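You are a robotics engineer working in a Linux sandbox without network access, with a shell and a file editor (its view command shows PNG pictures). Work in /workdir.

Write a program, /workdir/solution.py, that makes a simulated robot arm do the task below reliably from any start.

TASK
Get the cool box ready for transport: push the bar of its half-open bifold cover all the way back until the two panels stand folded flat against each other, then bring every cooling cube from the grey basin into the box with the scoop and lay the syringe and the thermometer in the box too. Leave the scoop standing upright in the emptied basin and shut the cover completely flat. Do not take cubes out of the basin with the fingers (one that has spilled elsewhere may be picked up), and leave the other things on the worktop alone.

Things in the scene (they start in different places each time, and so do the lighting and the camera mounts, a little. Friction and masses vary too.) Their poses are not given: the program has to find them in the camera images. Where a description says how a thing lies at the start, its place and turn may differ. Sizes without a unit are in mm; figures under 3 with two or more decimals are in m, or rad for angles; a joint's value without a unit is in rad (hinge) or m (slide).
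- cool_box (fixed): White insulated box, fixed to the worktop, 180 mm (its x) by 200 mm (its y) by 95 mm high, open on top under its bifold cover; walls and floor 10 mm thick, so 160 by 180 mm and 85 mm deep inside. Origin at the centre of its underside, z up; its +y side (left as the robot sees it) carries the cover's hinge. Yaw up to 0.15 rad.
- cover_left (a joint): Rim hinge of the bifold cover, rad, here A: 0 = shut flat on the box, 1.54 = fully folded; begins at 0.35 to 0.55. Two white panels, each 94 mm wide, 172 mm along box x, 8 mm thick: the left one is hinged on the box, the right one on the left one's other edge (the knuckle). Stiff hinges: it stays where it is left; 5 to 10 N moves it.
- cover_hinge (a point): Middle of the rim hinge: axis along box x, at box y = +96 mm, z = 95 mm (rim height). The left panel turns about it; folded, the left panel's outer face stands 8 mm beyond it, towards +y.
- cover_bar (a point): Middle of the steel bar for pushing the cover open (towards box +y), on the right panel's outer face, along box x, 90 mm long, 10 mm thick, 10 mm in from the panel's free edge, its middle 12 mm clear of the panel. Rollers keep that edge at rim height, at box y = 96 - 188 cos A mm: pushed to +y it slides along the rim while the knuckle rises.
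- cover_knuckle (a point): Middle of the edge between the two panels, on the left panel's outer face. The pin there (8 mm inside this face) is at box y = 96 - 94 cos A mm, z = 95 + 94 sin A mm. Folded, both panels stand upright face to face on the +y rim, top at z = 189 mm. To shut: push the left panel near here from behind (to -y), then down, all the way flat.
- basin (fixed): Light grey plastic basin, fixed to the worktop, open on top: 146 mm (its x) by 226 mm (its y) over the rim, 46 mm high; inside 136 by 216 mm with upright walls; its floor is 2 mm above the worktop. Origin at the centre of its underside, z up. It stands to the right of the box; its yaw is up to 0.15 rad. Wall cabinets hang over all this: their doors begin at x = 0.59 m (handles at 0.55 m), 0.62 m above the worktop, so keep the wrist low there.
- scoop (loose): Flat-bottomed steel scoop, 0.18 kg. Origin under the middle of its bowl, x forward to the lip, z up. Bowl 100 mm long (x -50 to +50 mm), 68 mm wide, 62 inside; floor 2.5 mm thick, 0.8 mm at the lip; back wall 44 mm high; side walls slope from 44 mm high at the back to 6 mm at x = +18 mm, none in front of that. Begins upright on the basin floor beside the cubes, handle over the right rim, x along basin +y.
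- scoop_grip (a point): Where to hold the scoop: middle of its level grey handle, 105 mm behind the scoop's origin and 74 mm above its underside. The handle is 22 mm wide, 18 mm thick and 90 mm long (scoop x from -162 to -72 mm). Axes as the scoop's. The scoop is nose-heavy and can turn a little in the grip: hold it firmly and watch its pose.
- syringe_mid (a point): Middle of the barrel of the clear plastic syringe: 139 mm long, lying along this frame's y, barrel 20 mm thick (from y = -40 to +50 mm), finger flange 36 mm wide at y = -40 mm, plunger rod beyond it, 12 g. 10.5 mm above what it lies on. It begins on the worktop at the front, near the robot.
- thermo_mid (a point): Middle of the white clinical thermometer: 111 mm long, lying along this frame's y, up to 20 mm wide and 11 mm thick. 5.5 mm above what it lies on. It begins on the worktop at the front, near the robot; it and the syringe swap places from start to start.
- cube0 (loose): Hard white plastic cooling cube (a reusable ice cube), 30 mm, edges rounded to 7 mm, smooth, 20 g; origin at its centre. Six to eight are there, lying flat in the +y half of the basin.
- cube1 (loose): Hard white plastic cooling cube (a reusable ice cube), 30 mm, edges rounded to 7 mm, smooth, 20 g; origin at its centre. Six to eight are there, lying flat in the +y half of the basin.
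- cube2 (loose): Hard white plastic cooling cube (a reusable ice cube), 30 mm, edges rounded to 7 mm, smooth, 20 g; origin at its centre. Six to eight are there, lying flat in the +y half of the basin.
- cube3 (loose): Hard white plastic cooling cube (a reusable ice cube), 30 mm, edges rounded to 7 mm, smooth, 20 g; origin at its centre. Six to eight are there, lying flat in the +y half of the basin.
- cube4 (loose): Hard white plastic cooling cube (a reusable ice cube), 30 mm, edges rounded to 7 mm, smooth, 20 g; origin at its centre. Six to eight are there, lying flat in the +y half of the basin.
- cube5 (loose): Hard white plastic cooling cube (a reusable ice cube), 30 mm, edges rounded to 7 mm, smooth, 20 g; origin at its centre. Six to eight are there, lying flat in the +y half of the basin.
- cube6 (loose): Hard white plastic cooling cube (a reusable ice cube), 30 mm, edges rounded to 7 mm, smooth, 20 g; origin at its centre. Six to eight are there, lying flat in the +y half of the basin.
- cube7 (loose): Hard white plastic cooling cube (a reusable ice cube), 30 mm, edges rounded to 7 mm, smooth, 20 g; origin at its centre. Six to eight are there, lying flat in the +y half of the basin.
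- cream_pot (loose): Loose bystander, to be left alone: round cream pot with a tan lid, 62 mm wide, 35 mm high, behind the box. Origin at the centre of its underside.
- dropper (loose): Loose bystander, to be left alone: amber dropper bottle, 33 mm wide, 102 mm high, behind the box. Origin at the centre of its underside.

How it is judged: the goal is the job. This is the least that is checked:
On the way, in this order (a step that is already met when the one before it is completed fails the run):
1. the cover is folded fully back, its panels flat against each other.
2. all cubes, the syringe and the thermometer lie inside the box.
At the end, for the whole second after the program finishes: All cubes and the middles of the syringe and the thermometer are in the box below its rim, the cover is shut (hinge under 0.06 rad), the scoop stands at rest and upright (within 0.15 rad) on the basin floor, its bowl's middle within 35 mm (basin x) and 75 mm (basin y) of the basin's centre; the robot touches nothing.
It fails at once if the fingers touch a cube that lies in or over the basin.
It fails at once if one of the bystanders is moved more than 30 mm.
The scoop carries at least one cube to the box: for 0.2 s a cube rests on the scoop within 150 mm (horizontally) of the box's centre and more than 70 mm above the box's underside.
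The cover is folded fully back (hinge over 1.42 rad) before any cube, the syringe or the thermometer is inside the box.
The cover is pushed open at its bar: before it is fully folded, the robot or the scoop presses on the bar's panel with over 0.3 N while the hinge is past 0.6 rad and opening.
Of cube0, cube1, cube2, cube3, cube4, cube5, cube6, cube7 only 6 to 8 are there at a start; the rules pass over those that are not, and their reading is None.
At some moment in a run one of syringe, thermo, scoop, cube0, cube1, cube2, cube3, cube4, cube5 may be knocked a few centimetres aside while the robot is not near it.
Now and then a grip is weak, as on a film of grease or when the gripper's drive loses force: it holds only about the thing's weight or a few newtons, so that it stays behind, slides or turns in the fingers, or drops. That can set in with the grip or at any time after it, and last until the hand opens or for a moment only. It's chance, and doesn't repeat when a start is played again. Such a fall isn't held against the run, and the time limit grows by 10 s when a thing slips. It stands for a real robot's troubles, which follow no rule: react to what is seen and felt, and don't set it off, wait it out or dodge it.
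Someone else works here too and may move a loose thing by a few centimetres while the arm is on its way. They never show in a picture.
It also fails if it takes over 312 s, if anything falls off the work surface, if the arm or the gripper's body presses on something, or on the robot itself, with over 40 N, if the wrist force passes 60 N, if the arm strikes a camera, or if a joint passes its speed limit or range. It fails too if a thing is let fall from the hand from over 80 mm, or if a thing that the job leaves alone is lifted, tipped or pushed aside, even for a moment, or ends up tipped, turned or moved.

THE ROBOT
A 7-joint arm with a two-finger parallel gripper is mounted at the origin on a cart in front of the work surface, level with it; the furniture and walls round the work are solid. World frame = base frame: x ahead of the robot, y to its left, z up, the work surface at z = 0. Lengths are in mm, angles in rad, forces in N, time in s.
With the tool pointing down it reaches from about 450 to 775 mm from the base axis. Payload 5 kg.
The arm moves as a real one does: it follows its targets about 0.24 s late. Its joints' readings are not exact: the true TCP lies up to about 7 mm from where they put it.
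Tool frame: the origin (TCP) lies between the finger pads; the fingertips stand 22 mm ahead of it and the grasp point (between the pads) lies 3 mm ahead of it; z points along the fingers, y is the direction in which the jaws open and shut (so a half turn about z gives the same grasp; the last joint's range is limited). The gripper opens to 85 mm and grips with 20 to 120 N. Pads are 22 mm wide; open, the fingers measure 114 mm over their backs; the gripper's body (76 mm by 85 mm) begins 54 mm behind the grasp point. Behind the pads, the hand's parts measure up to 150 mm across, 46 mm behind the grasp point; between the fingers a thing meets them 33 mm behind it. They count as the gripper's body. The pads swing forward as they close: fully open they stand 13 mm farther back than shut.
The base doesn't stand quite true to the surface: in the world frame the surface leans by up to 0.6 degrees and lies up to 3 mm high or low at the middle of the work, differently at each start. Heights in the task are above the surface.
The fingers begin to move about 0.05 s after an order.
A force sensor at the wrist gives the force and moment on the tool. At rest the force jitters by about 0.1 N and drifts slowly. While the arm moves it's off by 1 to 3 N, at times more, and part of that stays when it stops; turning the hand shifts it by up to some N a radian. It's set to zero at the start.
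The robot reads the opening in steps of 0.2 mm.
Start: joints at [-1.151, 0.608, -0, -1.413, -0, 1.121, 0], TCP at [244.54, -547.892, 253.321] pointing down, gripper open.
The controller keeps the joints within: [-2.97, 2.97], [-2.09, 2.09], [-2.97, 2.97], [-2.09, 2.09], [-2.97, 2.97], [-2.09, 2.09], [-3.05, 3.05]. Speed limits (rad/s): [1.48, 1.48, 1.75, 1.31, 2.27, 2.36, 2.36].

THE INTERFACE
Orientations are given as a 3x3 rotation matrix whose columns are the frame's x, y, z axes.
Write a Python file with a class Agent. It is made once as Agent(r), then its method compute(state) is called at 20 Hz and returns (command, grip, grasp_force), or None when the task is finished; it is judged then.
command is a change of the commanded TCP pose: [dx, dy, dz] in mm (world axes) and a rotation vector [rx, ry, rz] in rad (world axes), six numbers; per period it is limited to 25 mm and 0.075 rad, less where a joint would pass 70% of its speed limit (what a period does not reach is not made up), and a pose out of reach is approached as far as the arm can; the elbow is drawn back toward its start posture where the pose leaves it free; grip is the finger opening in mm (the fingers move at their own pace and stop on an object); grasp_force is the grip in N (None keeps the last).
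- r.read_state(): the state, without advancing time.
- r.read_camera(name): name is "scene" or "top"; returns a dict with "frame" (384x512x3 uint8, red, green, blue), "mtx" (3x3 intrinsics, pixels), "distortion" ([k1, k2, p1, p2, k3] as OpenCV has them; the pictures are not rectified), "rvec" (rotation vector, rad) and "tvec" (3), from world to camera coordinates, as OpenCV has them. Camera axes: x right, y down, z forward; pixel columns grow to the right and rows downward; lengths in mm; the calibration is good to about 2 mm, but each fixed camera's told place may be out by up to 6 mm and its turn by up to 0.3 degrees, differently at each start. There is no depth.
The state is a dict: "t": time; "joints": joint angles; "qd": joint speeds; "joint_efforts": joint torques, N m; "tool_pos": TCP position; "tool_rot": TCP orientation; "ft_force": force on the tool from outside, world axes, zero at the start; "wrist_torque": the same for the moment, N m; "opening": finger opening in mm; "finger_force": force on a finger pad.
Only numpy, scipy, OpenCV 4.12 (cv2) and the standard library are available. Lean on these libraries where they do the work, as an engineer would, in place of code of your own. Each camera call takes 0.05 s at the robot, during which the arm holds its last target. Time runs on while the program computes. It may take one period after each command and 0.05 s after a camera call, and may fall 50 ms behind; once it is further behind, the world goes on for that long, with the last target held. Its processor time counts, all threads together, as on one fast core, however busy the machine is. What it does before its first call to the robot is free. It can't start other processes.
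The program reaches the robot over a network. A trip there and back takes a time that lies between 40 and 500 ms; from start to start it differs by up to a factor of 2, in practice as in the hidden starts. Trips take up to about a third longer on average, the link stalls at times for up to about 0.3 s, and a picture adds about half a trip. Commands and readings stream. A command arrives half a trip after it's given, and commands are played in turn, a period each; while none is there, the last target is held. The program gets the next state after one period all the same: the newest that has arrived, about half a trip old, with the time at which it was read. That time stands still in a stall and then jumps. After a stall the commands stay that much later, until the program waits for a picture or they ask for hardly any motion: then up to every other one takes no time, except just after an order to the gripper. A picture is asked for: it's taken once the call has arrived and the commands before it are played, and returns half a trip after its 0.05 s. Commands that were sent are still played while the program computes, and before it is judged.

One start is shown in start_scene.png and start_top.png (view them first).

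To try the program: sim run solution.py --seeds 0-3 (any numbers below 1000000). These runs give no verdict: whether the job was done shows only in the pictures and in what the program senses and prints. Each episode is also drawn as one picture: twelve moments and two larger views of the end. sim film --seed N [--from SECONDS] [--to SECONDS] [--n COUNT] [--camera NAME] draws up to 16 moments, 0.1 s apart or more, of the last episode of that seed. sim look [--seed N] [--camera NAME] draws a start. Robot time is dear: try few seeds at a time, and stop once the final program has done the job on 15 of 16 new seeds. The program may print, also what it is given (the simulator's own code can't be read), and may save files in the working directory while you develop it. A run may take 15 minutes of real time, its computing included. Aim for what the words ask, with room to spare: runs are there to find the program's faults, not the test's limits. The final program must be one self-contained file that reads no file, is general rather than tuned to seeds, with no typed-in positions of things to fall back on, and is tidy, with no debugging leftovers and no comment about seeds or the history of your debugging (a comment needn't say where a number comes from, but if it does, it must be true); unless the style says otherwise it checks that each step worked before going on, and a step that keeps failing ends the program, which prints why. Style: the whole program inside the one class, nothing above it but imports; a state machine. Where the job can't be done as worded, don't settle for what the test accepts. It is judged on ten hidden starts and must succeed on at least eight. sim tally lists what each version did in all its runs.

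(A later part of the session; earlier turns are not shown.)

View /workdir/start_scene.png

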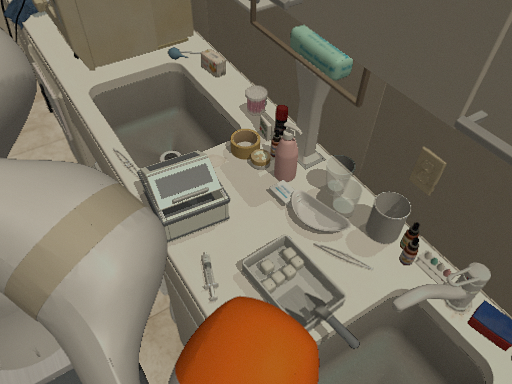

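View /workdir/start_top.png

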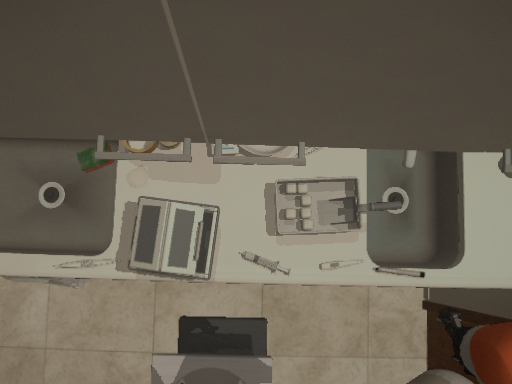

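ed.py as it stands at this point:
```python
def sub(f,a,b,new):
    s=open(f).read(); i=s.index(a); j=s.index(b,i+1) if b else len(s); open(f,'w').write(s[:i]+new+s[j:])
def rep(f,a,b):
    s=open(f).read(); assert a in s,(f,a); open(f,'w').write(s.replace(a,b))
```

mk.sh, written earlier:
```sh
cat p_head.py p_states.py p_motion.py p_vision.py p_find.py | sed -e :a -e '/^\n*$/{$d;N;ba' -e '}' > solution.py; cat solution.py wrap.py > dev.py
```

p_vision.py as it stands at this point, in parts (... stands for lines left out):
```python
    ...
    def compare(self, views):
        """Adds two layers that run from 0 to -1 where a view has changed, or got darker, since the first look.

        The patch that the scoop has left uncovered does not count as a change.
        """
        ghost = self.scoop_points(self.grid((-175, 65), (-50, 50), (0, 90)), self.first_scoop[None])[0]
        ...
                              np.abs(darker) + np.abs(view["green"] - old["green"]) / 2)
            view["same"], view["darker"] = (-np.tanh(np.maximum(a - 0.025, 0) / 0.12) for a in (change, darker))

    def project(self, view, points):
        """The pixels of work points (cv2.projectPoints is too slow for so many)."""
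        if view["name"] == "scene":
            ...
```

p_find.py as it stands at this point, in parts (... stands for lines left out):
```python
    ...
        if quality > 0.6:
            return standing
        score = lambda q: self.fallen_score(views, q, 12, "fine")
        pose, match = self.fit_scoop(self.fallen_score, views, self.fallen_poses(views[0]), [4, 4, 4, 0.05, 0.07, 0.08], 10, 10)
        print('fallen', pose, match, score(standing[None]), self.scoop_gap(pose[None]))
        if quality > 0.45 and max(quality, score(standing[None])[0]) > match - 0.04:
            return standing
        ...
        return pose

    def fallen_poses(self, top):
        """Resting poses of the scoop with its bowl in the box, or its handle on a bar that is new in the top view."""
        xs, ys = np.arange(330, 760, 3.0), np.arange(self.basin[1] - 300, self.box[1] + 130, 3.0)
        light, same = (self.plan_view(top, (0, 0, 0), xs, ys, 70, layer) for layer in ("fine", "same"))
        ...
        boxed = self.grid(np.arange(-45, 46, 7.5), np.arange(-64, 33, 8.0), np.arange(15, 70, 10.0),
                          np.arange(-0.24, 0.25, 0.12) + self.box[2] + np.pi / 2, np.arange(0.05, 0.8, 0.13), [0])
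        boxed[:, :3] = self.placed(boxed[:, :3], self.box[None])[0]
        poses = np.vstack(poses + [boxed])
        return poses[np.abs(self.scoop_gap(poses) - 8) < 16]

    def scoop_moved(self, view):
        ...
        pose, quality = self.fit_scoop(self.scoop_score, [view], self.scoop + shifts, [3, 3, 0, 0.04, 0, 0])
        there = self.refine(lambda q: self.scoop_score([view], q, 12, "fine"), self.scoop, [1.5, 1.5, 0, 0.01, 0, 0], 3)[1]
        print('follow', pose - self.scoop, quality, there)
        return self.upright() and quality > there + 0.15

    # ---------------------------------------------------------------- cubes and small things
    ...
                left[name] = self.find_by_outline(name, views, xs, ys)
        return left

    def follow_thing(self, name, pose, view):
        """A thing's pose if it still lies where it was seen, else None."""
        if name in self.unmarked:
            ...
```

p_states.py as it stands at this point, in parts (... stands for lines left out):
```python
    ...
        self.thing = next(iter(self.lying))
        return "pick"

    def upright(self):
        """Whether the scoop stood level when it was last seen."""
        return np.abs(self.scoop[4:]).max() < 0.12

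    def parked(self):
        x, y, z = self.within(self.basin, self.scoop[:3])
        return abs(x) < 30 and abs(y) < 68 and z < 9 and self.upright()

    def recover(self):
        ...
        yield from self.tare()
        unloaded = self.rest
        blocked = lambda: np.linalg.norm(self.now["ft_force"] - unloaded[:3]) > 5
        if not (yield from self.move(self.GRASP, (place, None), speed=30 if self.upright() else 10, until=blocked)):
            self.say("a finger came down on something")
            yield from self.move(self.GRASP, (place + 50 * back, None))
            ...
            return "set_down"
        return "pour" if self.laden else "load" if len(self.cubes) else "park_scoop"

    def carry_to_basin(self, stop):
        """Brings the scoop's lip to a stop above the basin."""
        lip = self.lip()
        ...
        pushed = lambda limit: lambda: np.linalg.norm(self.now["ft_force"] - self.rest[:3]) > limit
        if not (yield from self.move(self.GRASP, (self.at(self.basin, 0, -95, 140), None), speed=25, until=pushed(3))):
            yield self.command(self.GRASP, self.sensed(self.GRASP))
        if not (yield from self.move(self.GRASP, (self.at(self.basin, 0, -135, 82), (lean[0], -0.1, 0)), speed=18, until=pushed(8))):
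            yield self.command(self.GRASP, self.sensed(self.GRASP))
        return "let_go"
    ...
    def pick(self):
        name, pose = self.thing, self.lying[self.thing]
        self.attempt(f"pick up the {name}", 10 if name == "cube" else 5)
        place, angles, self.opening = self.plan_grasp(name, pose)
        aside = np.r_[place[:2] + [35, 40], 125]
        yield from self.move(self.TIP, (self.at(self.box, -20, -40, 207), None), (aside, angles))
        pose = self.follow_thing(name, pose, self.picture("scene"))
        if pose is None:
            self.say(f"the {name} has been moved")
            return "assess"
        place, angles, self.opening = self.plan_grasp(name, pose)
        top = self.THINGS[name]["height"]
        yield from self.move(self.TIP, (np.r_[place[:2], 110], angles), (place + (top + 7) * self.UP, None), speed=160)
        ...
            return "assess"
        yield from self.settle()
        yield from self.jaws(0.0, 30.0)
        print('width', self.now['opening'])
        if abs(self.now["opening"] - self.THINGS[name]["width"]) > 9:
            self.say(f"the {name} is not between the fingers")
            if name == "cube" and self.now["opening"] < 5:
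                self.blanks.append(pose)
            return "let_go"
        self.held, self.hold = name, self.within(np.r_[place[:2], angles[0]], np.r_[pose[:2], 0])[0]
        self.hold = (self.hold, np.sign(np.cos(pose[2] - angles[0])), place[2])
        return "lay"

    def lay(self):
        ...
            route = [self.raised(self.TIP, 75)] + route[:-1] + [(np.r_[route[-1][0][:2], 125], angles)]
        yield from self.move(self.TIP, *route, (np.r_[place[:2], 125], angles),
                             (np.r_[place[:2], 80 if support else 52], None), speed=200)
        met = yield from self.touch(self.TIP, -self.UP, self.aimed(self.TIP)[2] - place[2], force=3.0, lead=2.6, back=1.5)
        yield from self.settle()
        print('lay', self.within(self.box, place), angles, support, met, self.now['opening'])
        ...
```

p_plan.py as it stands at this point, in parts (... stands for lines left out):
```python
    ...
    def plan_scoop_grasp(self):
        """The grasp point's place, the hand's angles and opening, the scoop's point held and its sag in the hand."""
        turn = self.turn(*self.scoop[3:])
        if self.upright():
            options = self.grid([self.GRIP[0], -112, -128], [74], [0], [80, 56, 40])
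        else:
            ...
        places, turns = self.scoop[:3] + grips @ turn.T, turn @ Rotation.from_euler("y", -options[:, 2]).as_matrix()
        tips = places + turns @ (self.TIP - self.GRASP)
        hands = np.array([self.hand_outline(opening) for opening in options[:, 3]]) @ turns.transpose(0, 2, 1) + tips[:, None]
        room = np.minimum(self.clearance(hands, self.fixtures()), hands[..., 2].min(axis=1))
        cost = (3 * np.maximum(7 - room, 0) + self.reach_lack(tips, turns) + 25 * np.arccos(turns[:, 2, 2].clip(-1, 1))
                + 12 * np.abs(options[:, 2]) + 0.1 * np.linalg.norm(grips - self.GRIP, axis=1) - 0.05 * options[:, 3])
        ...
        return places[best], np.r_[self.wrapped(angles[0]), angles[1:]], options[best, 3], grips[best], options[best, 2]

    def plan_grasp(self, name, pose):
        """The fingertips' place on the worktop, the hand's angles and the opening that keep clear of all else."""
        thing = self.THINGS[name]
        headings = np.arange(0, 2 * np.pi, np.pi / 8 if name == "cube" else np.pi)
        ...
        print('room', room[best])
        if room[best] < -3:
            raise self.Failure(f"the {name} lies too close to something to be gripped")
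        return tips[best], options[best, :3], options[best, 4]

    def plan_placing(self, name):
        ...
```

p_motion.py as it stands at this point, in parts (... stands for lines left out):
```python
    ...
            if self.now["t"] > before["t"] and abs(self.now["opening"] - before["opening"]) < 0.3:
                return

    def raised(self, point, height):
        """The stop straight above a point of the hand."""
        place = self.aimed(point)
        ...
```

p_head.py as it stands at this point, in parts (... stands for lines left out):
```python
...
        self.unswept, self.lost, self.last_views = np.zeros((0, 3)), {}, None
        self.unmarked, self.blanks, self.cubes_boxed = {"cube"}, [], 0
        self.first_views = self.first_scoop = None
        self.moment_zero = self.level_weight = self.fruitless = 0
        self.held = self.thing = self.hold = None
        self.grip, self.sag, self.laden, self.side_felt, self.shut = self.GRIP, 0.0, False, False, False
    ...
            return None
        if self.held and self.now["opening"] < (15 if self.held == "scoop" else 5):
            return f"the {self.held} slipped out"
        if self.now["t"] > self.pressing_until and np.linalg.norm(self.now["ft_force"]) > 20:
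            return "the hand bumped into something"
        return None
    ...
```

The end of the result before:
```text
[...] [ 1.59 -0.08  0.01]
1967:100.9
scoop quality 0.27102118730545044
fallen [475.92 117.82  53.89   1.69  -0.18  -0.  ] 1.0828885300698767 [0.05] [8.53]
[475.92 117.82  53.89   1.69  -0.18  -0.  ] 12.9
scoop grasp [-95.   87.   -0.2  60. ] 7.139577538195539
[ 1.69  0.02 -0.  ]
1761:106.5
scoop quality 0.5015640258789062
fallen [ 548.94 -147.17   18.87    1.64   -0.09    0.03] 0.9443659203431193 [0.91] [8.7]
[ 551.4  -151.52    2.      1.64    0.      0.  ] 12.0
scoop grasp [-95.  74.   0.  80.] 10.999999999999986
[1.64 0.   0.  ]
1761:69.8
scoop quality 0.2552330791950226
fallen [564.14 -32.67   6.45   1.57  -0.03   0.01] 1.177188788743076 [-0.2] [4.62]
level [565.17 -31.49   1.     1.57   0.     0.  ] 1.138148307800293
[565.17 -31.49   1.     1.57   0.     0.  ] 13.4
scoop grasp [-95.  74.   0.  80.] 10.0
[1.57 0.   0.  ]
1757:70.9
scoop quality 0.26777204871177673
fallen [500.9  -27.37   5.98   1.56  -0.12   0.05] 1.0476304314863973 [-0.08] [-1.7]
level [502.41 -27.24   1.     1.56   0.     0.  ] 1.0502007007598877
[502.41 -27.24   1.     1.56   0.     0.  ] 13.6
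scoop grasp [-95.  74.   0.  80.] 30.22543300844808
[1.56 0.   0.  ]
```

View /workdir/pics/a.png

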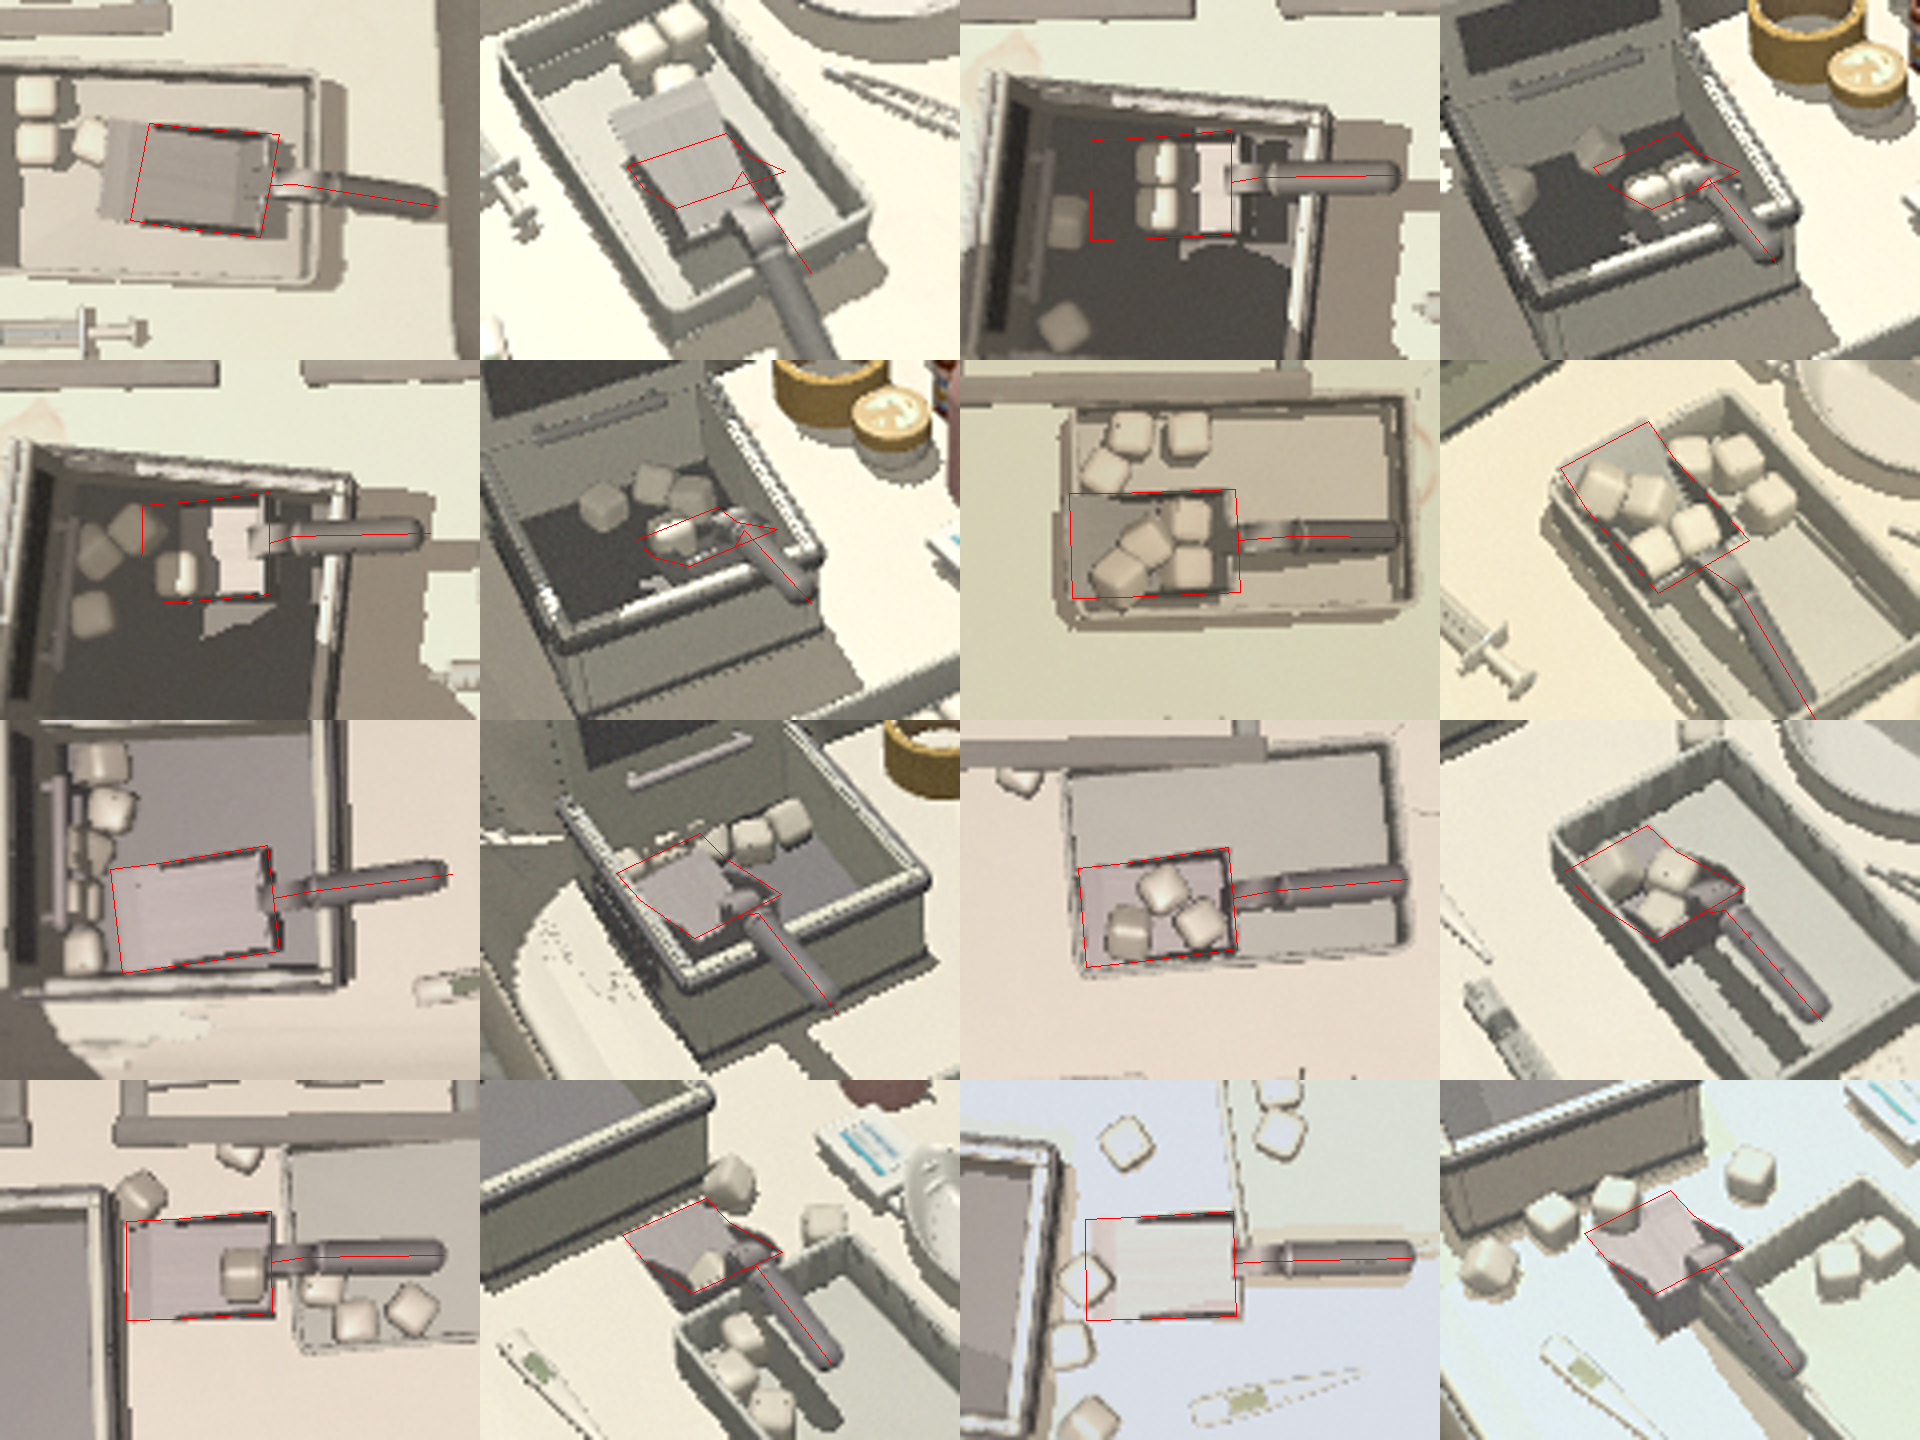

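```bash
cd /workdir; export OMP_NUM_THREADS=1; python3 - <<'E'
from ed import *
sub('p_vision.py','        The patch that the scoop','    def project','''        Where the scoop stood at that look, a change says nothing either way.
        """
        parts = (self.grid((-55, 55), (-39, 39), (0, 46)), self.grid((-170, -50), (-15, 15), (62, 86)))
        for view, old in zip(views, self.first_views):
            darker = old["fine"] - view["fine"]
            change = np.abs(darker) + np.abs(view["green"] - old["green"]) / 2
            view["same"], view["darker"] = (-np.tanh(np.maximum(a - 0.025, 0) / 0.12) for a in (change, darker))
            for part in parts:
                corners = self.project(view, self.scoop_points(part, self.first_scoop[None])[0])
                cv2.fillConvexPoly(view["same"], cv2.convexHull(np.column_stack(corners).astype(np.int32)), -0.6)

''')
rep('p_find.py','''        pose, match = self.fit_scoop(self.fallen_score, views, self.fallen_poses(views[0]), [4, 4, 4, 0.05, 0.07, 0.08], 10, 10)
''','''        propped = standing + self.grid(*[np.arange(-16, 17, 4.0)] * 2, np.arange(0, 33, 8.0), (-0.1, 0, 0.1),
                                       np.arange(-0.6, 0.5, 0.12), [0])
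        pose, match = max((self.fit_scoop(self.fallen_score, views, starts[np.abs(self.scoop_gap(starts) - 8) < 16],
                                          [4, 4, 4, 0.05, 0.07, 0.08], count, 10)
                           for starts, count in ((self.fallen_poses(views[0]), 8), (propped, 3))),
                          key=lambda result: result[1])
''')
rep('p_find.py','''        poses = np.vstack(poses + [boxed])
        return poses[np.abs(self.scoop_gap(poses) - 8) < 16]''','''        return np.vstack(poses + [boxed])''')
rep('p_find.py','"""Resting poses of the scoop','"""Poses of the scoop')
rep('p_find.py',"return self.upright() and quality > there + 0.15","return self.standing() and quality > there + 0.15")
rep('p_states.py','''    def upright(self):
        """Whether the scoop stood level when it was last seen."""
        return np.abs(self.scoop[4:]).max() < 0.12
''','''    def standing(self):
        """Whether the scoop stood flat on the basin's floor or the worktop when it was last seen."""
        return self.scoop[2] < 5 and np.abs(self.scoop[4:]).max() < 0.05
''')
rep('p_states.py',"x, y, z = self.within(self.basin, self.scoop[:3])\n        return abs(x) < 30 and abs(y) < 68 and z < 9 and","x, y, _ = self.within(self.basin, self.scoop[:3])\n        return abs(x) < 30 and abs(y) < 68 and")
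sub('p_states.py','        if not (yield from self.move(self.GRASP, (place, None), speed=30 if','    def carry_to_basin','''        lowest = 64 if self.standing() or len(self.cubes) else 35
        for _ in range(1 if self.standing() else 3):
            if not (yield from self.move(self.GRASP, (place, None), speed=30 if self.standing() else 10, until=blocked)):
                self.say("a finger came down on something")
                yield from self.move(self.GRASP, (place + 50 * back, None))
                return "assess"
            yield from self.settle()
            yield from self.grasp(120.0)
            if self.now["opening"] > 15 or place[2] < lowest + 5:
                break
            yield from self.jaws(50.0)
            place = np.r_[place[:2], max(place[2] - 24, lowest)]
        if not 15 < self.now["opening"] < 27:
            self.say("the scoop's handle is not between the fingers")
            return "let_go"
        yield from self.move(self.GRASP, (place + 10 * self.UP, None), speed=50)
        yield from self.tare()
        self.moment_zero = unloaded[3:] @ self.turn(*angles)[:, 1] - self.HAND_MOMENT * self.turn(*angles)[2, 0]
        self.level_weight = min(self.nose_weight(), 0.14)
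        print('grip', self.now['opening'], self.now['finger_force'], self.nose_weight(), self.rest - unloaded)
        if self.now["opening"] < 15 or self.standing() and self.level_weight < 0.07:
            self.say("the scoop is not held firmly")
            yield from self.move(self.GRASP, (place, None), speed=20, until=blocked)
            return "let_go"
        self.held, self.fruitless = "scoop", 0
        if not self.standing():
            return "set_down"
        return "pour" if self.laden else "load" if len(self.cubes) else "park_scoop"

''')
rep('p_states.py',"lowest = 64 if self.standing() or len(self.cubes) else 35","lowest = 64 if len(self.cubes) else 35")
s=open('p_states.py').read().replace('self.upright()','self.standing()'); open('p_states.py','w').write(s)
rep('p_plan.py','if self.upright():','if self.standing():')
rep('p_plan.py',"        room = np.minimum(self.clearance(hands, self.fixtures()), hands","        cubes = [(self.basin, (x - 24, x + 24), (y - 24, y + 24), 42) for x, y, _ in self.cubes]\n        room = np.minimum(self.clearance(hands, self.fixtures() + cubes), hands")
rep('p_states.py','''        if not (yield from self.move(self.GRASP, (self.at(self.basin, 0, -135, 82), (lean[0], -0.1, 0)), speed=18, until=pushed(8))):''',
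'''        rest = self.at(self.basin, 0, self.grip[0] - 42, 82), (lean[0], -0.1, 0)
        if not (yield from self.move(self.GRASP, rest, speed=18, until=pushed(8))):''')
rep('p_motion.py','''    def raised''','''    def grasp(self, squeeze):
        """Closes the fingers, and does so anew while they hold something with too little force."""
        for _ in range(3):
            yield from self.jaws(0.0, squeeze)
            if self.now["opening"] < 5 or self.now["finger_force"] > squeeze / 2:
                return
            self.say("the grip is weak")
            yield from self.jaws(self.now["opening"] + 10)
        raise self.Failure("the gripper has no force")

    def raised''')
rep('p_head.py','''        if self.now["t"] > self.pressing''','''        self.weak = self.weak + 1 if self.held == "scoop" and self.now["finger_force"] < 40 else 0
        if self.weak == 5 and self.state != "set_down":
            return "the grip on the scoop went weak"
        if self.now["t"] > self.pressing''')
rep('p_head.py',"self.fruitless = 0","self.fruitless = self.weak = 0")
sub('p_states.py','        place, angles, self.opening = self.plan_grasp(name, pose)\n        aside',"        print('width'",'''        place, angles, self.opening, room = self.plan_grasp(name, pose)
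        yield from self.move(self.TIP, (self.at(self.box, -20, -40, 207), None), (np.r_[place[:2] + [35, 40], 125], angles))
        if name not in self.unmarked and self.thing_moved(name, pose, self.picture("scene")):
            self.say(f"the {name} has been moved")
            return "assess"
        start = self.THINGS[name]["height"] + 8 if room > 4 else 95
        yield from self.move(self.TIP, (np.r_[place[:2], 110], None), (place + start * self.UP, None), speed=160)
        met = yield from self.touch(self.TIP, -self.UP, start - 9, force=3.5, lead=3.2 if room > 4 else 2.2)
        if met is None and name != "cube":
            met = yield from self.creep(self.TIP, -self.UP, 22, 3.0, 0.95, back=3.2)
            if met is None:
                raise self.Failure("the worktop is not where it should be")
        print('pick', name, pose, place, angles, met)
        if met is not None and met[2] - place[2] > 7.5:
            self.say(f"a finger came down on something beside the {name}")
            return "assess"
        yield from self.settle()
        yield from self.grasp(30.0)
''')
rep('p_states.py','''        self.held, self.hold = name, self.within(np.r_[place[:2], angles[0]], np.r_[pose[:2], 0])[0]
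        self.hold = (self.hold, np.sign(np.cos(pose[2] - angles[0])), place[2])
''','''        middle = self.within(np.r_[place[:2], angles[0]], np.r_[pose[:2], 0])[0]
        self.held, self.hold = name, (middle, np.sign(np.cos(pose[2] - angles[0])), place[2] + 9 * (name == "cube"))
''')
rep('p_states.py',"force=3.0, lead=2.6, back=1.5)","force=3.0, lead=3.2, back=1.5)")
rep('p_plan.py',"return tips[best], options[best, :3], options[best, 4]","return tips[best], options[best, :3], options[best, 4], room[best]")
rep('p_plan.py','''"""The fingertips' place on the worktop, the hand's angles and the opening that keep clear of all else."""''','''"""The fingertips' place on the worktop, the hand's angles, its opening, and its distance from all else."""''')
sub('p_find.py','    def follow_thing',None,'''    def thing_moved(self, name, pose, view):
        """Whether a picture no longer shows a thing where it was seen."""
        near = np.arange(-90, 91, 2.0)
        found, quality = self.find_item(name, [view], pose[0] + near, pose[1] + near)
        there = self.item_score(name, [view], pose + self.grid(*[np.arange(-3, 4, 1.5)] * 2, (-0.04, 0, 0.04))).max()
        print('follow', found - pose, quality, there)
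        return there < max(quality - 0.13, 0.2)

''')
E
sh mk.sh; python3 t8.py 1968:106.3 1968:81.1 1756:64.5 1761:106.5 | grep -v grasp; sim run dev.py --seeds 20-23 > r4.txt; grep -v -E "cover score|room|scoop quality|stray 0\.[0-3]|  assess|  let_go" r4.txt | cut -c1-170
```

```text
1968:106.3
scoop quality 0.5686275362968445
fallen [ 565.66 -220.26   19.58    1.39   -0.31    0.05] 0.9238337865167296 [0.63] [0.82]
[ 565.66 -220.26   19.58    1.39   -0.31    0.05] 13.4
[ 1.39 -0.11  0.04]
1968:81.1
scoop quality 0.41100358963012695
fallen [548.13 107.91  33.52   1.55   0.    -0.  ] 0.7288573954406764 [0.05] [3.54]
[548.13 107.91  33.52   1.55   0.    -0.  ] 14.0
[ 1.55  0.   -0.  ]
1756:64.5
scoop quality 0.33106690645217896
fallen [ 545.29 -106.96   36.11    1.56   -0.59    0.08] 0.9726707207711268 [0.28] [-0.66]
[ 545.29 -106.96   36.11    1.56   -0.59    0.08] 14.0
[1.61 0.01 0.07]
1761:106.5
scoop quality 0.5015640258789062
fallen [ 551.1  -150.55   10.39    1.63   -0.02    0.  ] 0.7801759810058717 [0.73] [7.23]
level [ 552.   -151.41    1.      1.64    0.      0.  ] 0.7235487103462219
[ 552.   -151.41    1.      1.64    0.      0.  ] 14.7
[1.64 0.   0.  ]
seed 20: stopped at 52.43 s: the force at the wrist passed 60 N (52.43 s, 0.57 s of it while the program computed)
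  peaks (forces smoothed over 0.04 s; joint_speed as a share of its limit): {'wrist_N': 63.09, 'joint_speed': 0.5}; upsets: ['syringe was moved 26 mm at 1.8 s']
  printed:
    log 226469_2136
       0.0 s  survey
       0.7 s  feel_box
      15.2 s  open_cover
      23.7 s  feel_inside
    bias [5.25 3.64 3.26] box [528.79 153.62   0.01]
    basin [ 524.91 -207.26    0.05   -0.21    1.44] [0.4, 0.37, 0.21, 0.26]
    cover 1.54 scoop [ 21.07 -28.03   2.  ] [1.6 0.  0. ] cubes [[48.0, 74.0, 0.92], [16.0, 74.0, 0.91], [-18.0, 68.0, 0.9], [50.0, 32.0, 0.88], [14.0, 30.0, 0.85], [-18.
      34.4 s  take_scoop
    scoop grasp [-95.  74.   0.  80.] 11.0
    follow [-2.13  6.47  0.    0.02  0.    0.  ] 0.3625902533531189 0.3722039461135864
    grip 19.762 117.0940587320365 0.10481744467576024 [-0.55 -0.03 -2.08 -0.1  -0.01  0.  ]
      44.0 s  load
    balance 0.011
    floor -5.633607271397921 sag -0.07067743762745027
seed 21: stopped at 208.60 s: the arm or the gripper's body pressed on something with over 40 N (arm wrist2 on hang_screen2_c3) (208.6 s, 0.85 s of it while the program c
  peaks (forces smoothed over 0.04 s; joint_speed as a share of its limit): {'wrist_N': 22.53, 'joint_speed': 0.7}; upsets: ['thermo knocked at 37.1 s']
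  printed:
    log 226469_2138
       0.0 s  survey
       0.5 s  feel_box
      10.7 s  open_cover
      18.6 s  feel_inside
    bias [-2.89 -9.31  5.31] box [526.92  18.86  -0.12]
    basin [ 560.71 -264.75    0.14   -0.11   -1.51] [0.79, 0.81, 0.44, 0.79]
    cover 1.54 scoop [ -3.21 -46.51   2.  ] [1.73 0.   0.  ] cubes [[50.0, 76.0, 0.97], [-16.0, 78.0, 0.94], [18.0, 76.0, 0.93], [52.0, 36.0, 0.91], [-16.0, 40.0, 0.91], 
      27.4 s  take_scoop
    scoop grasp [-95.  74.   0.  80.] 16.240912415111637
    follow [0.31 2.24 0.   0.   0.   0.  ] 0.6882733106613159 0.6871508359909058
    grip 20.244000000000003 117.24425196647644 0.1449987247847149 [-0.17  0.4  -2.02 -0.14 -0.01  0.01]
      36.3 s  load
    balance 0.04
    floor 2.7250124006727106 sag 0.010316395030884143
    lane 0.0 4.0 end 113.0681689822987
    balance 0.096
      53.9 s  pour
      60.3 s  review_basin
    cubes [[52.0, 76.0, 0.97], [52.0, 36.0, 0.91], [-50.0, 78.0, 0.76]]
    resync 1.461893569862528 0.004202852732101327
    balance 0.012
      62.6 s  load
    balance 0.014
    side -0.23374953348118765
    floor 5.806250722640101 sag 0.054110707997194536
    lane 32.5 4.0 end 107.79817116353419
    balance 0.034
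      81.7 s  pour
      88.5 s  review_basin
    cubes [[-50.0, 78.0, 0.76]]
    resync 17.539387841122405 0.028119716173845257
    balance 0.002
      91.0 s  load
    balance 0.013
    floor 3.344921878231304 sag 0.07123811821511086
    lane -32.5 4.0 end 108.8780513299741
    balance 0.006
     108.0 s  pour
     114.4 s  review_basin
    cubes []
    resync 4.692016300228204 0.011955160441898857
    balance 0.004
     116.8 s  park_scoop
    balance -0.01
    floor 0.834935172781357 sag 0.06429938734159373
    cover 1.54 scoop [  0.98 -17.64   2.  ] [1.72 0.   0.  ] cubes [[4.0, -90.0, 0.77]] False
     128.1 s  take_scoop
    scoop grasp [-95.  74.   0.  80.] 11.000000000000014
    follow [ 0.87  2.4   0.   -0.    0.    0.  ] 0.7336317896842957 0.7329776287078857
    grip 20.244000000000003 117.25969791412354 0.10886120042950727 [ 0.48 -0.09 -1.41 -0.11 -0.01 -0.02]
     136.6 s  load
    balance 0.047
    floor 2.2038474574305837 sag 0.005071050265098387
    lane -5.0 4.0 end 105.74626334523168
    balance 0.002
     154.7 s  pour
     164.2 s  review_basin
    cubes []
    resync 44.09495014332192 0.7159632140914423
    balance 0.038
     168.4 s  park_scoop
    balance 0.032
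    floor -8.460035526402521 sag -0.07069481626478868
    cover 1.54 scoop [  0.6  -22.13   2.  ] [1.72 0.   0.  ] cubes [[4.0, -96.0, 0.84]] False
     181.2 s  take_scoop
    scoop grasp [-95.  74.   0.  80.] 11.000000000000014
    follow [ 0.54  2.41  0.   -0.    0.    0.  ] 0.732849657535553 0.7317041754722595
    grip 20.244000000000003 117.2512435913086 0.14124499017774456 [-0.26  0.09 -2.07 -0.14 -0.01  0.02]
     189.8 s  load
    balance 0.025
    floor 9.329155706466878 sag 0.07995042160000444
    lane -5.0 4.0 end 105.74603536295686
    balance -0.004
     206.6 s  pour
seed 22: ran (166.02 s, 1.68 s of it while the program computed)
  peaks (forces smoothed over 0.04 s; joint_speed as a share of its limit): {'wrist_N': 29.68, 'joint_speed': 0.52}
  printed:
    log 226469_2141
       0.0 s  survey
       0.5 s  feel_box
      12.8 s  open_cover
      20.6 s  feel_inside
    bias [ 3.66 -0.92  1.76] box [456.96  65.78   0.04]
    basin [ 521.67 -187.38   -0.14    0.26    0.26] [0.72, 0.73, 0.39, 0.41]
    cover 1.54 scoop [  5.22 -51.36   2.  ] [1.45 0.   0.  ] cubes [[48.0, 30.0, 0.96], [-16.0, 74.0, 0.95], [48.0, 70.0, 0.95], [16.0, 32.0, 0.94], [-50.0, 36.0, 0.94], 
      30.2 s  take_scoop
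    scoop grasp [-95.  74.   0.  80.] 21.5504857407756
    follow [ 0.22 10.56  0.    0.01  0.    0.  ] 0.5253502130508423 0.5076587796211243
    grip 20.244000000000003 117.251797914505 0.13863220517752683 [-0.25 -0.02 -2.04 -0.14  0.02 -0.  ]
      39.0 s  load
    balance -0.012
    side 0.5601040317181614
    floor 1.7405124719227842 sag 0.00040774400754444676
    lane 32.5 4.0 end 109.70260531022673
    balance 0.119
      58.5 s  pour
      65.0 s  review_basin
    cubes [[-50.0, 36.0, 0.94], [-50.0, 76.0, 0.93], [-18.0, 32.0, 0.86], [-24.0, 74.0, 0.8]]
    balance -0.027
      65.8 s  load
    balance -0.005
    floor 5.74744689595741 sag 0.0421412165576291
    lane -32.5 4.0 end 108.67317853638085
    balance 0.123
      83.3 s  pour
      89.9 s  review_basin
    cubes []
    balance -0.021
      90.7 s  park_scoop
    balance -0.002
    floor 4.7915012266059165 sag 0.06687368779688128
    cover 1.54 scoop [  1.43 -21.15   2.  ] [1.43 0.   0.  ] cubes [] False
    [0.83, 0.46, 0.47, 0.46, 0.42] syringe [ 388.69 -298.64    1.9 ] 0.8289914727210999
    [0.6, 0.34, 0.33, 0.26, 0.28] thermometer [ 400.46 -153.74    1.56] 0.5984588265419006
    in box 6 of 8 [0.98 0.98 0.98 0.91 0.86 0.78] lying {'syringe': array([ 388.69, -298.64,    1.9 ]), 'thermometer': array([ 400.46, -153.74,    1.56])}
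     101.3 s  pick
    [0.65, 0.31, 0.29, 0.3, 0.27] follow [-1.18  1.11  0.02] 0.6510702967643738 0.63331604
    pick syringe [ 388.69 -298.64    1.9 ] [ 387.42 -294.85    2.79] [ 1.9   0.   -0.09] [ 387.4  -294.85    1.94]
    width 18.075
     115.3 s  lay
    lay [ -6.   -18.    39.79] [ 3.59  0.   -0.09] True None 18.075
    cover 1.54 scoop [  1.43 -21.08   2.  ] [1.43 0.   0.  ] cubes [] False
    [0.6, 0.35, 0.31, 0.3, 0.23] thermometer [ 400.47 -153.66    1.56] 0.5978996753692627
    in box 6 of 8 [0.98 0.98 0.98 0.9  0.86 0.74] lying {'thermometer': array([ 400.47, -153.66,    1.56])}
     128.3 s  pick
    [0.68, 0.22, 0.23, 0.24, 0.23] follow [ 0.01  1.37 -0.  ] 0.6807870864868164 0.68010587
    pick thermometer [ 400.47 -153.66    1.56] [ 400.54 -141.66    5.28] [ 1.56 -0.24 -0.09] [ 400.5  -141.66    2.21]
    width 15.906
     141.4 s  lay
    lay [ 6.    0.   42.28] [ 1.62 -0.24 -0.09] True None 15.906
    cover 1.54 scoop [  1.44 -21.04   2.  ] [1.43 0.   0.  ] cubes [] False
    in box 8 of 8 [0.98 0.98 0.98 0.91 0.86 0.79 0.77 0.71] lying {}
     152.8 s  shut_cover
    shut [455.77  96.4  102.49]
    cover 0.0 scoop [  1.43 -21.02   2.  ] [1.44 0.   0.  ] cubes [] False
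     164.2 s  the box is packed and shut
seed 23: ran (211.66 s, 13.29 s of it while the program computed)
  peaks (forces smoothed over 0.04 s; joint_speed as a share of its limit): {'wrist_N': 32.56, 'joint_speed': 0.65}; upsets: ['syringe was moved 27 mm at 1.4 s', 'cube4 k
  printed:
    log 226469_2145
       0.0 s  survey
       0.5 s  feel_box
      12.7 s  open_cover
      20.6 s  feel_inside
    bias [0.79 0.65 4.72] box [456.62 114.58  -0.12]
    basin [ 581.35 -229.59    0.07    1.43    0.16] [0.64, 0.31, 0.31, 0.64]
    cover 1.54 scoop [  8.58 -43.96   2.  ] [1.6 0.  0. ] cubes [[52.0, 36.0, 0.98], [-50.0, 64.0, 0.98], [-16.0, 34.0, 0.98], [18.0, 36.0, 0.97], [18.0, 74.0, 0.97], [-1
      29.9 s  take_scoop
    scoop grasp [-95.  74.   0.  80.] 12.923036094626283
    follow [0.65 0.32 0.   0.   0.   0.  ] 0.4879264533519745 0.4874267578125
    grip 20.485 117.2443699836731 0.12746047902534588 [ 0.53  0.59 -1.23 -0.13 -0.02  0.02]
      39.3 s  load
    balance 0.014
    floor -1.3001395460509855 sag -0.02920965245377949
    lane 2.5 4.0 end 116.48429064645094
    balance 0.084
      59.1 s  pour
      66.1 s  review_basin
    cubes [[52.0, 46.0, 0.99], [-50.0, 64.0, 0.98], [54.0, 80.0, 0.97], [-48.0, 30.0, 0.91]]
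    balance -0.006
      66.9 s  load
    balance 0.009
    side 1.6286049770460806
    floor 7.234725308252038 sag 0.03258468586795457
    lane -32.5 4.0 end 108.35737548555451
    balance 0.039
      86.3 s  pour
      93.4 s  review_basin
    cubes [[52.0, 46.0, 0.99], [54.0, 80.0, 0.97]]
    balance -0.007
      94.2 s  load
    balance 0.013
    floor 3.335969596492518 sag 0.05028607083629409
    lane 32.5 4.0 end 108.08822879159717
    balance 0.034
     111.8 s  pour
     118.9 s  review_basin
    cubes []
    resync 2.5650349117544264 0.0021576261175438815
    balance -0.007
     121.2 s  park_scoop
    balance 0.003
    floor 1.9044683070577122 sag 0.05202087391294718
    fallen [ 582.25 -250.36    8.88    1.63   -0.07    0.03] 0.6157993997924188 [0.53] [2.3]
    level [ 583.27 -249.83    1.      1.64    0.      0.  ] 0.5427087545394897
    cover 1.54 scoop [  0.58 -20.32   1.  ] [1.64 0.   0.  ] cubes [] False
    [0.71, 0.48, 0.34, 0.41, 0.29] syringe [ 473.33 -310.06    1.55] 0.7093630433082581
    [0.7, 0.29, 0.33, 0.31, 0.38] thermometer [ 409.13 -166.34    1.75] 0.6991947889328003
    in box 8 of 8 [0.99 0.99 0.96 0.96 0.93 0.91 0.91 0.8 ] lying {'syringe': array([ 473.33, -310.06,    1.55]), 'thermometer': array([ 409.13, -166.34,    1.75])}
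     133.5 s  pick
    [0.71, 0.45, 0.33, 0.44, 0.38] follow [-0.22 -0.05  0.01] 0.7123391628265381 0.71025085
    pick syringe [ 473.33 -310.06    1.55] [ 473.41 -306.06    2.79] [ 1.55  0.   -0.09] [ 473.44 -306.05    2.8 ]
    width 18.075
     150.3 s  lay
    lay [-12.   -12.    39.79] [ 2.25  0.   -0.09] True None 18.075
    fallen [ 582.4  -250.01    8.58    1.64   -0.07    0.02] 0.6119619527490371 [0.52] [2.1]
    level [ 583.4  -249.88    1.      1.64    0.      0.  ] 0.5396833419799805
    cover 1.54 scoop [  0.71 -20.38   1.  ] [1.64 0.   0.  ] cubes [] False
    [0.7, 0.32, 0.31, 0.36, 0.34] thermometer [ 409.17 -166.35    1.75] 0.700393557548523
    in box 12 of 8 [0.99 0.98 0.95 0.94 0.93 0.91 0.89 0.85 0.77 0.76 0.76 0.69] lying {'thermometer': array([ 409.17, -166.35,    1.75])}
     163.1 s  pick
    [0.7, 0.26, 0.28, 0.25, 0.21] follow [-0.26  0.15 -0.  ] 0.6971771121025085 0.6932874
    pick thermometer [ 409.17 -166.35    1.75] [ 406.99 -154.55   -0.  ] [1.75 0.   0.  ] [ 407.07 -154.55   -0.74]
    width 17.111
     178.7 s  lay
    lay [ 0.  0. 37.] [1.66 0.   0.  ] True [456.77 114.57  40.48] 17.111
    fallen [ 582.1  -249.51    9.96    1.65   -0.1     0.01] 0.6137594962492638 [0.53] [2.42]
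    level [ 583.32 -250.01    1.      1.64    0.      0.  ] 0.5428018569946289
    cover 1.54 scoop [  0.62 -20.5    1.  ] [1.64 0.   0.  ] cubes [] False
    in box 11 of 8 [0.98 0.96 0.95 0.93 0.91 0.91 0.85 0.82 0.75 0.72 0.7 ] lying {}
     191.1 s  shut_cover
    shut [460.33 145.   102.13]
    fallen [ 582.24 -249.63    9.45    1.65   -0.09    0.01] 0.6082669756071204 [0.53] [2.33]
    level [ 583.43 -249.57    1.      1.64    0.      0.  ] 0.5416847467422485
    cover 0.04 scoop [  0.75 -20.08   1.  ] [1.64 0.   0.  ] cubes [] False
     206.4 s  the box is packed and shut
seed 20 drawn, picture: /workdir/pics/film_32_20.png
seed 21 drawn, picture: /workdir/pics/film_32_21.png
seed 22 drawn, picture: /workdir/pics/film_32_22.png
seed 23 drawn, picture: /workdir/pics/film_32_23.png
4 run
```

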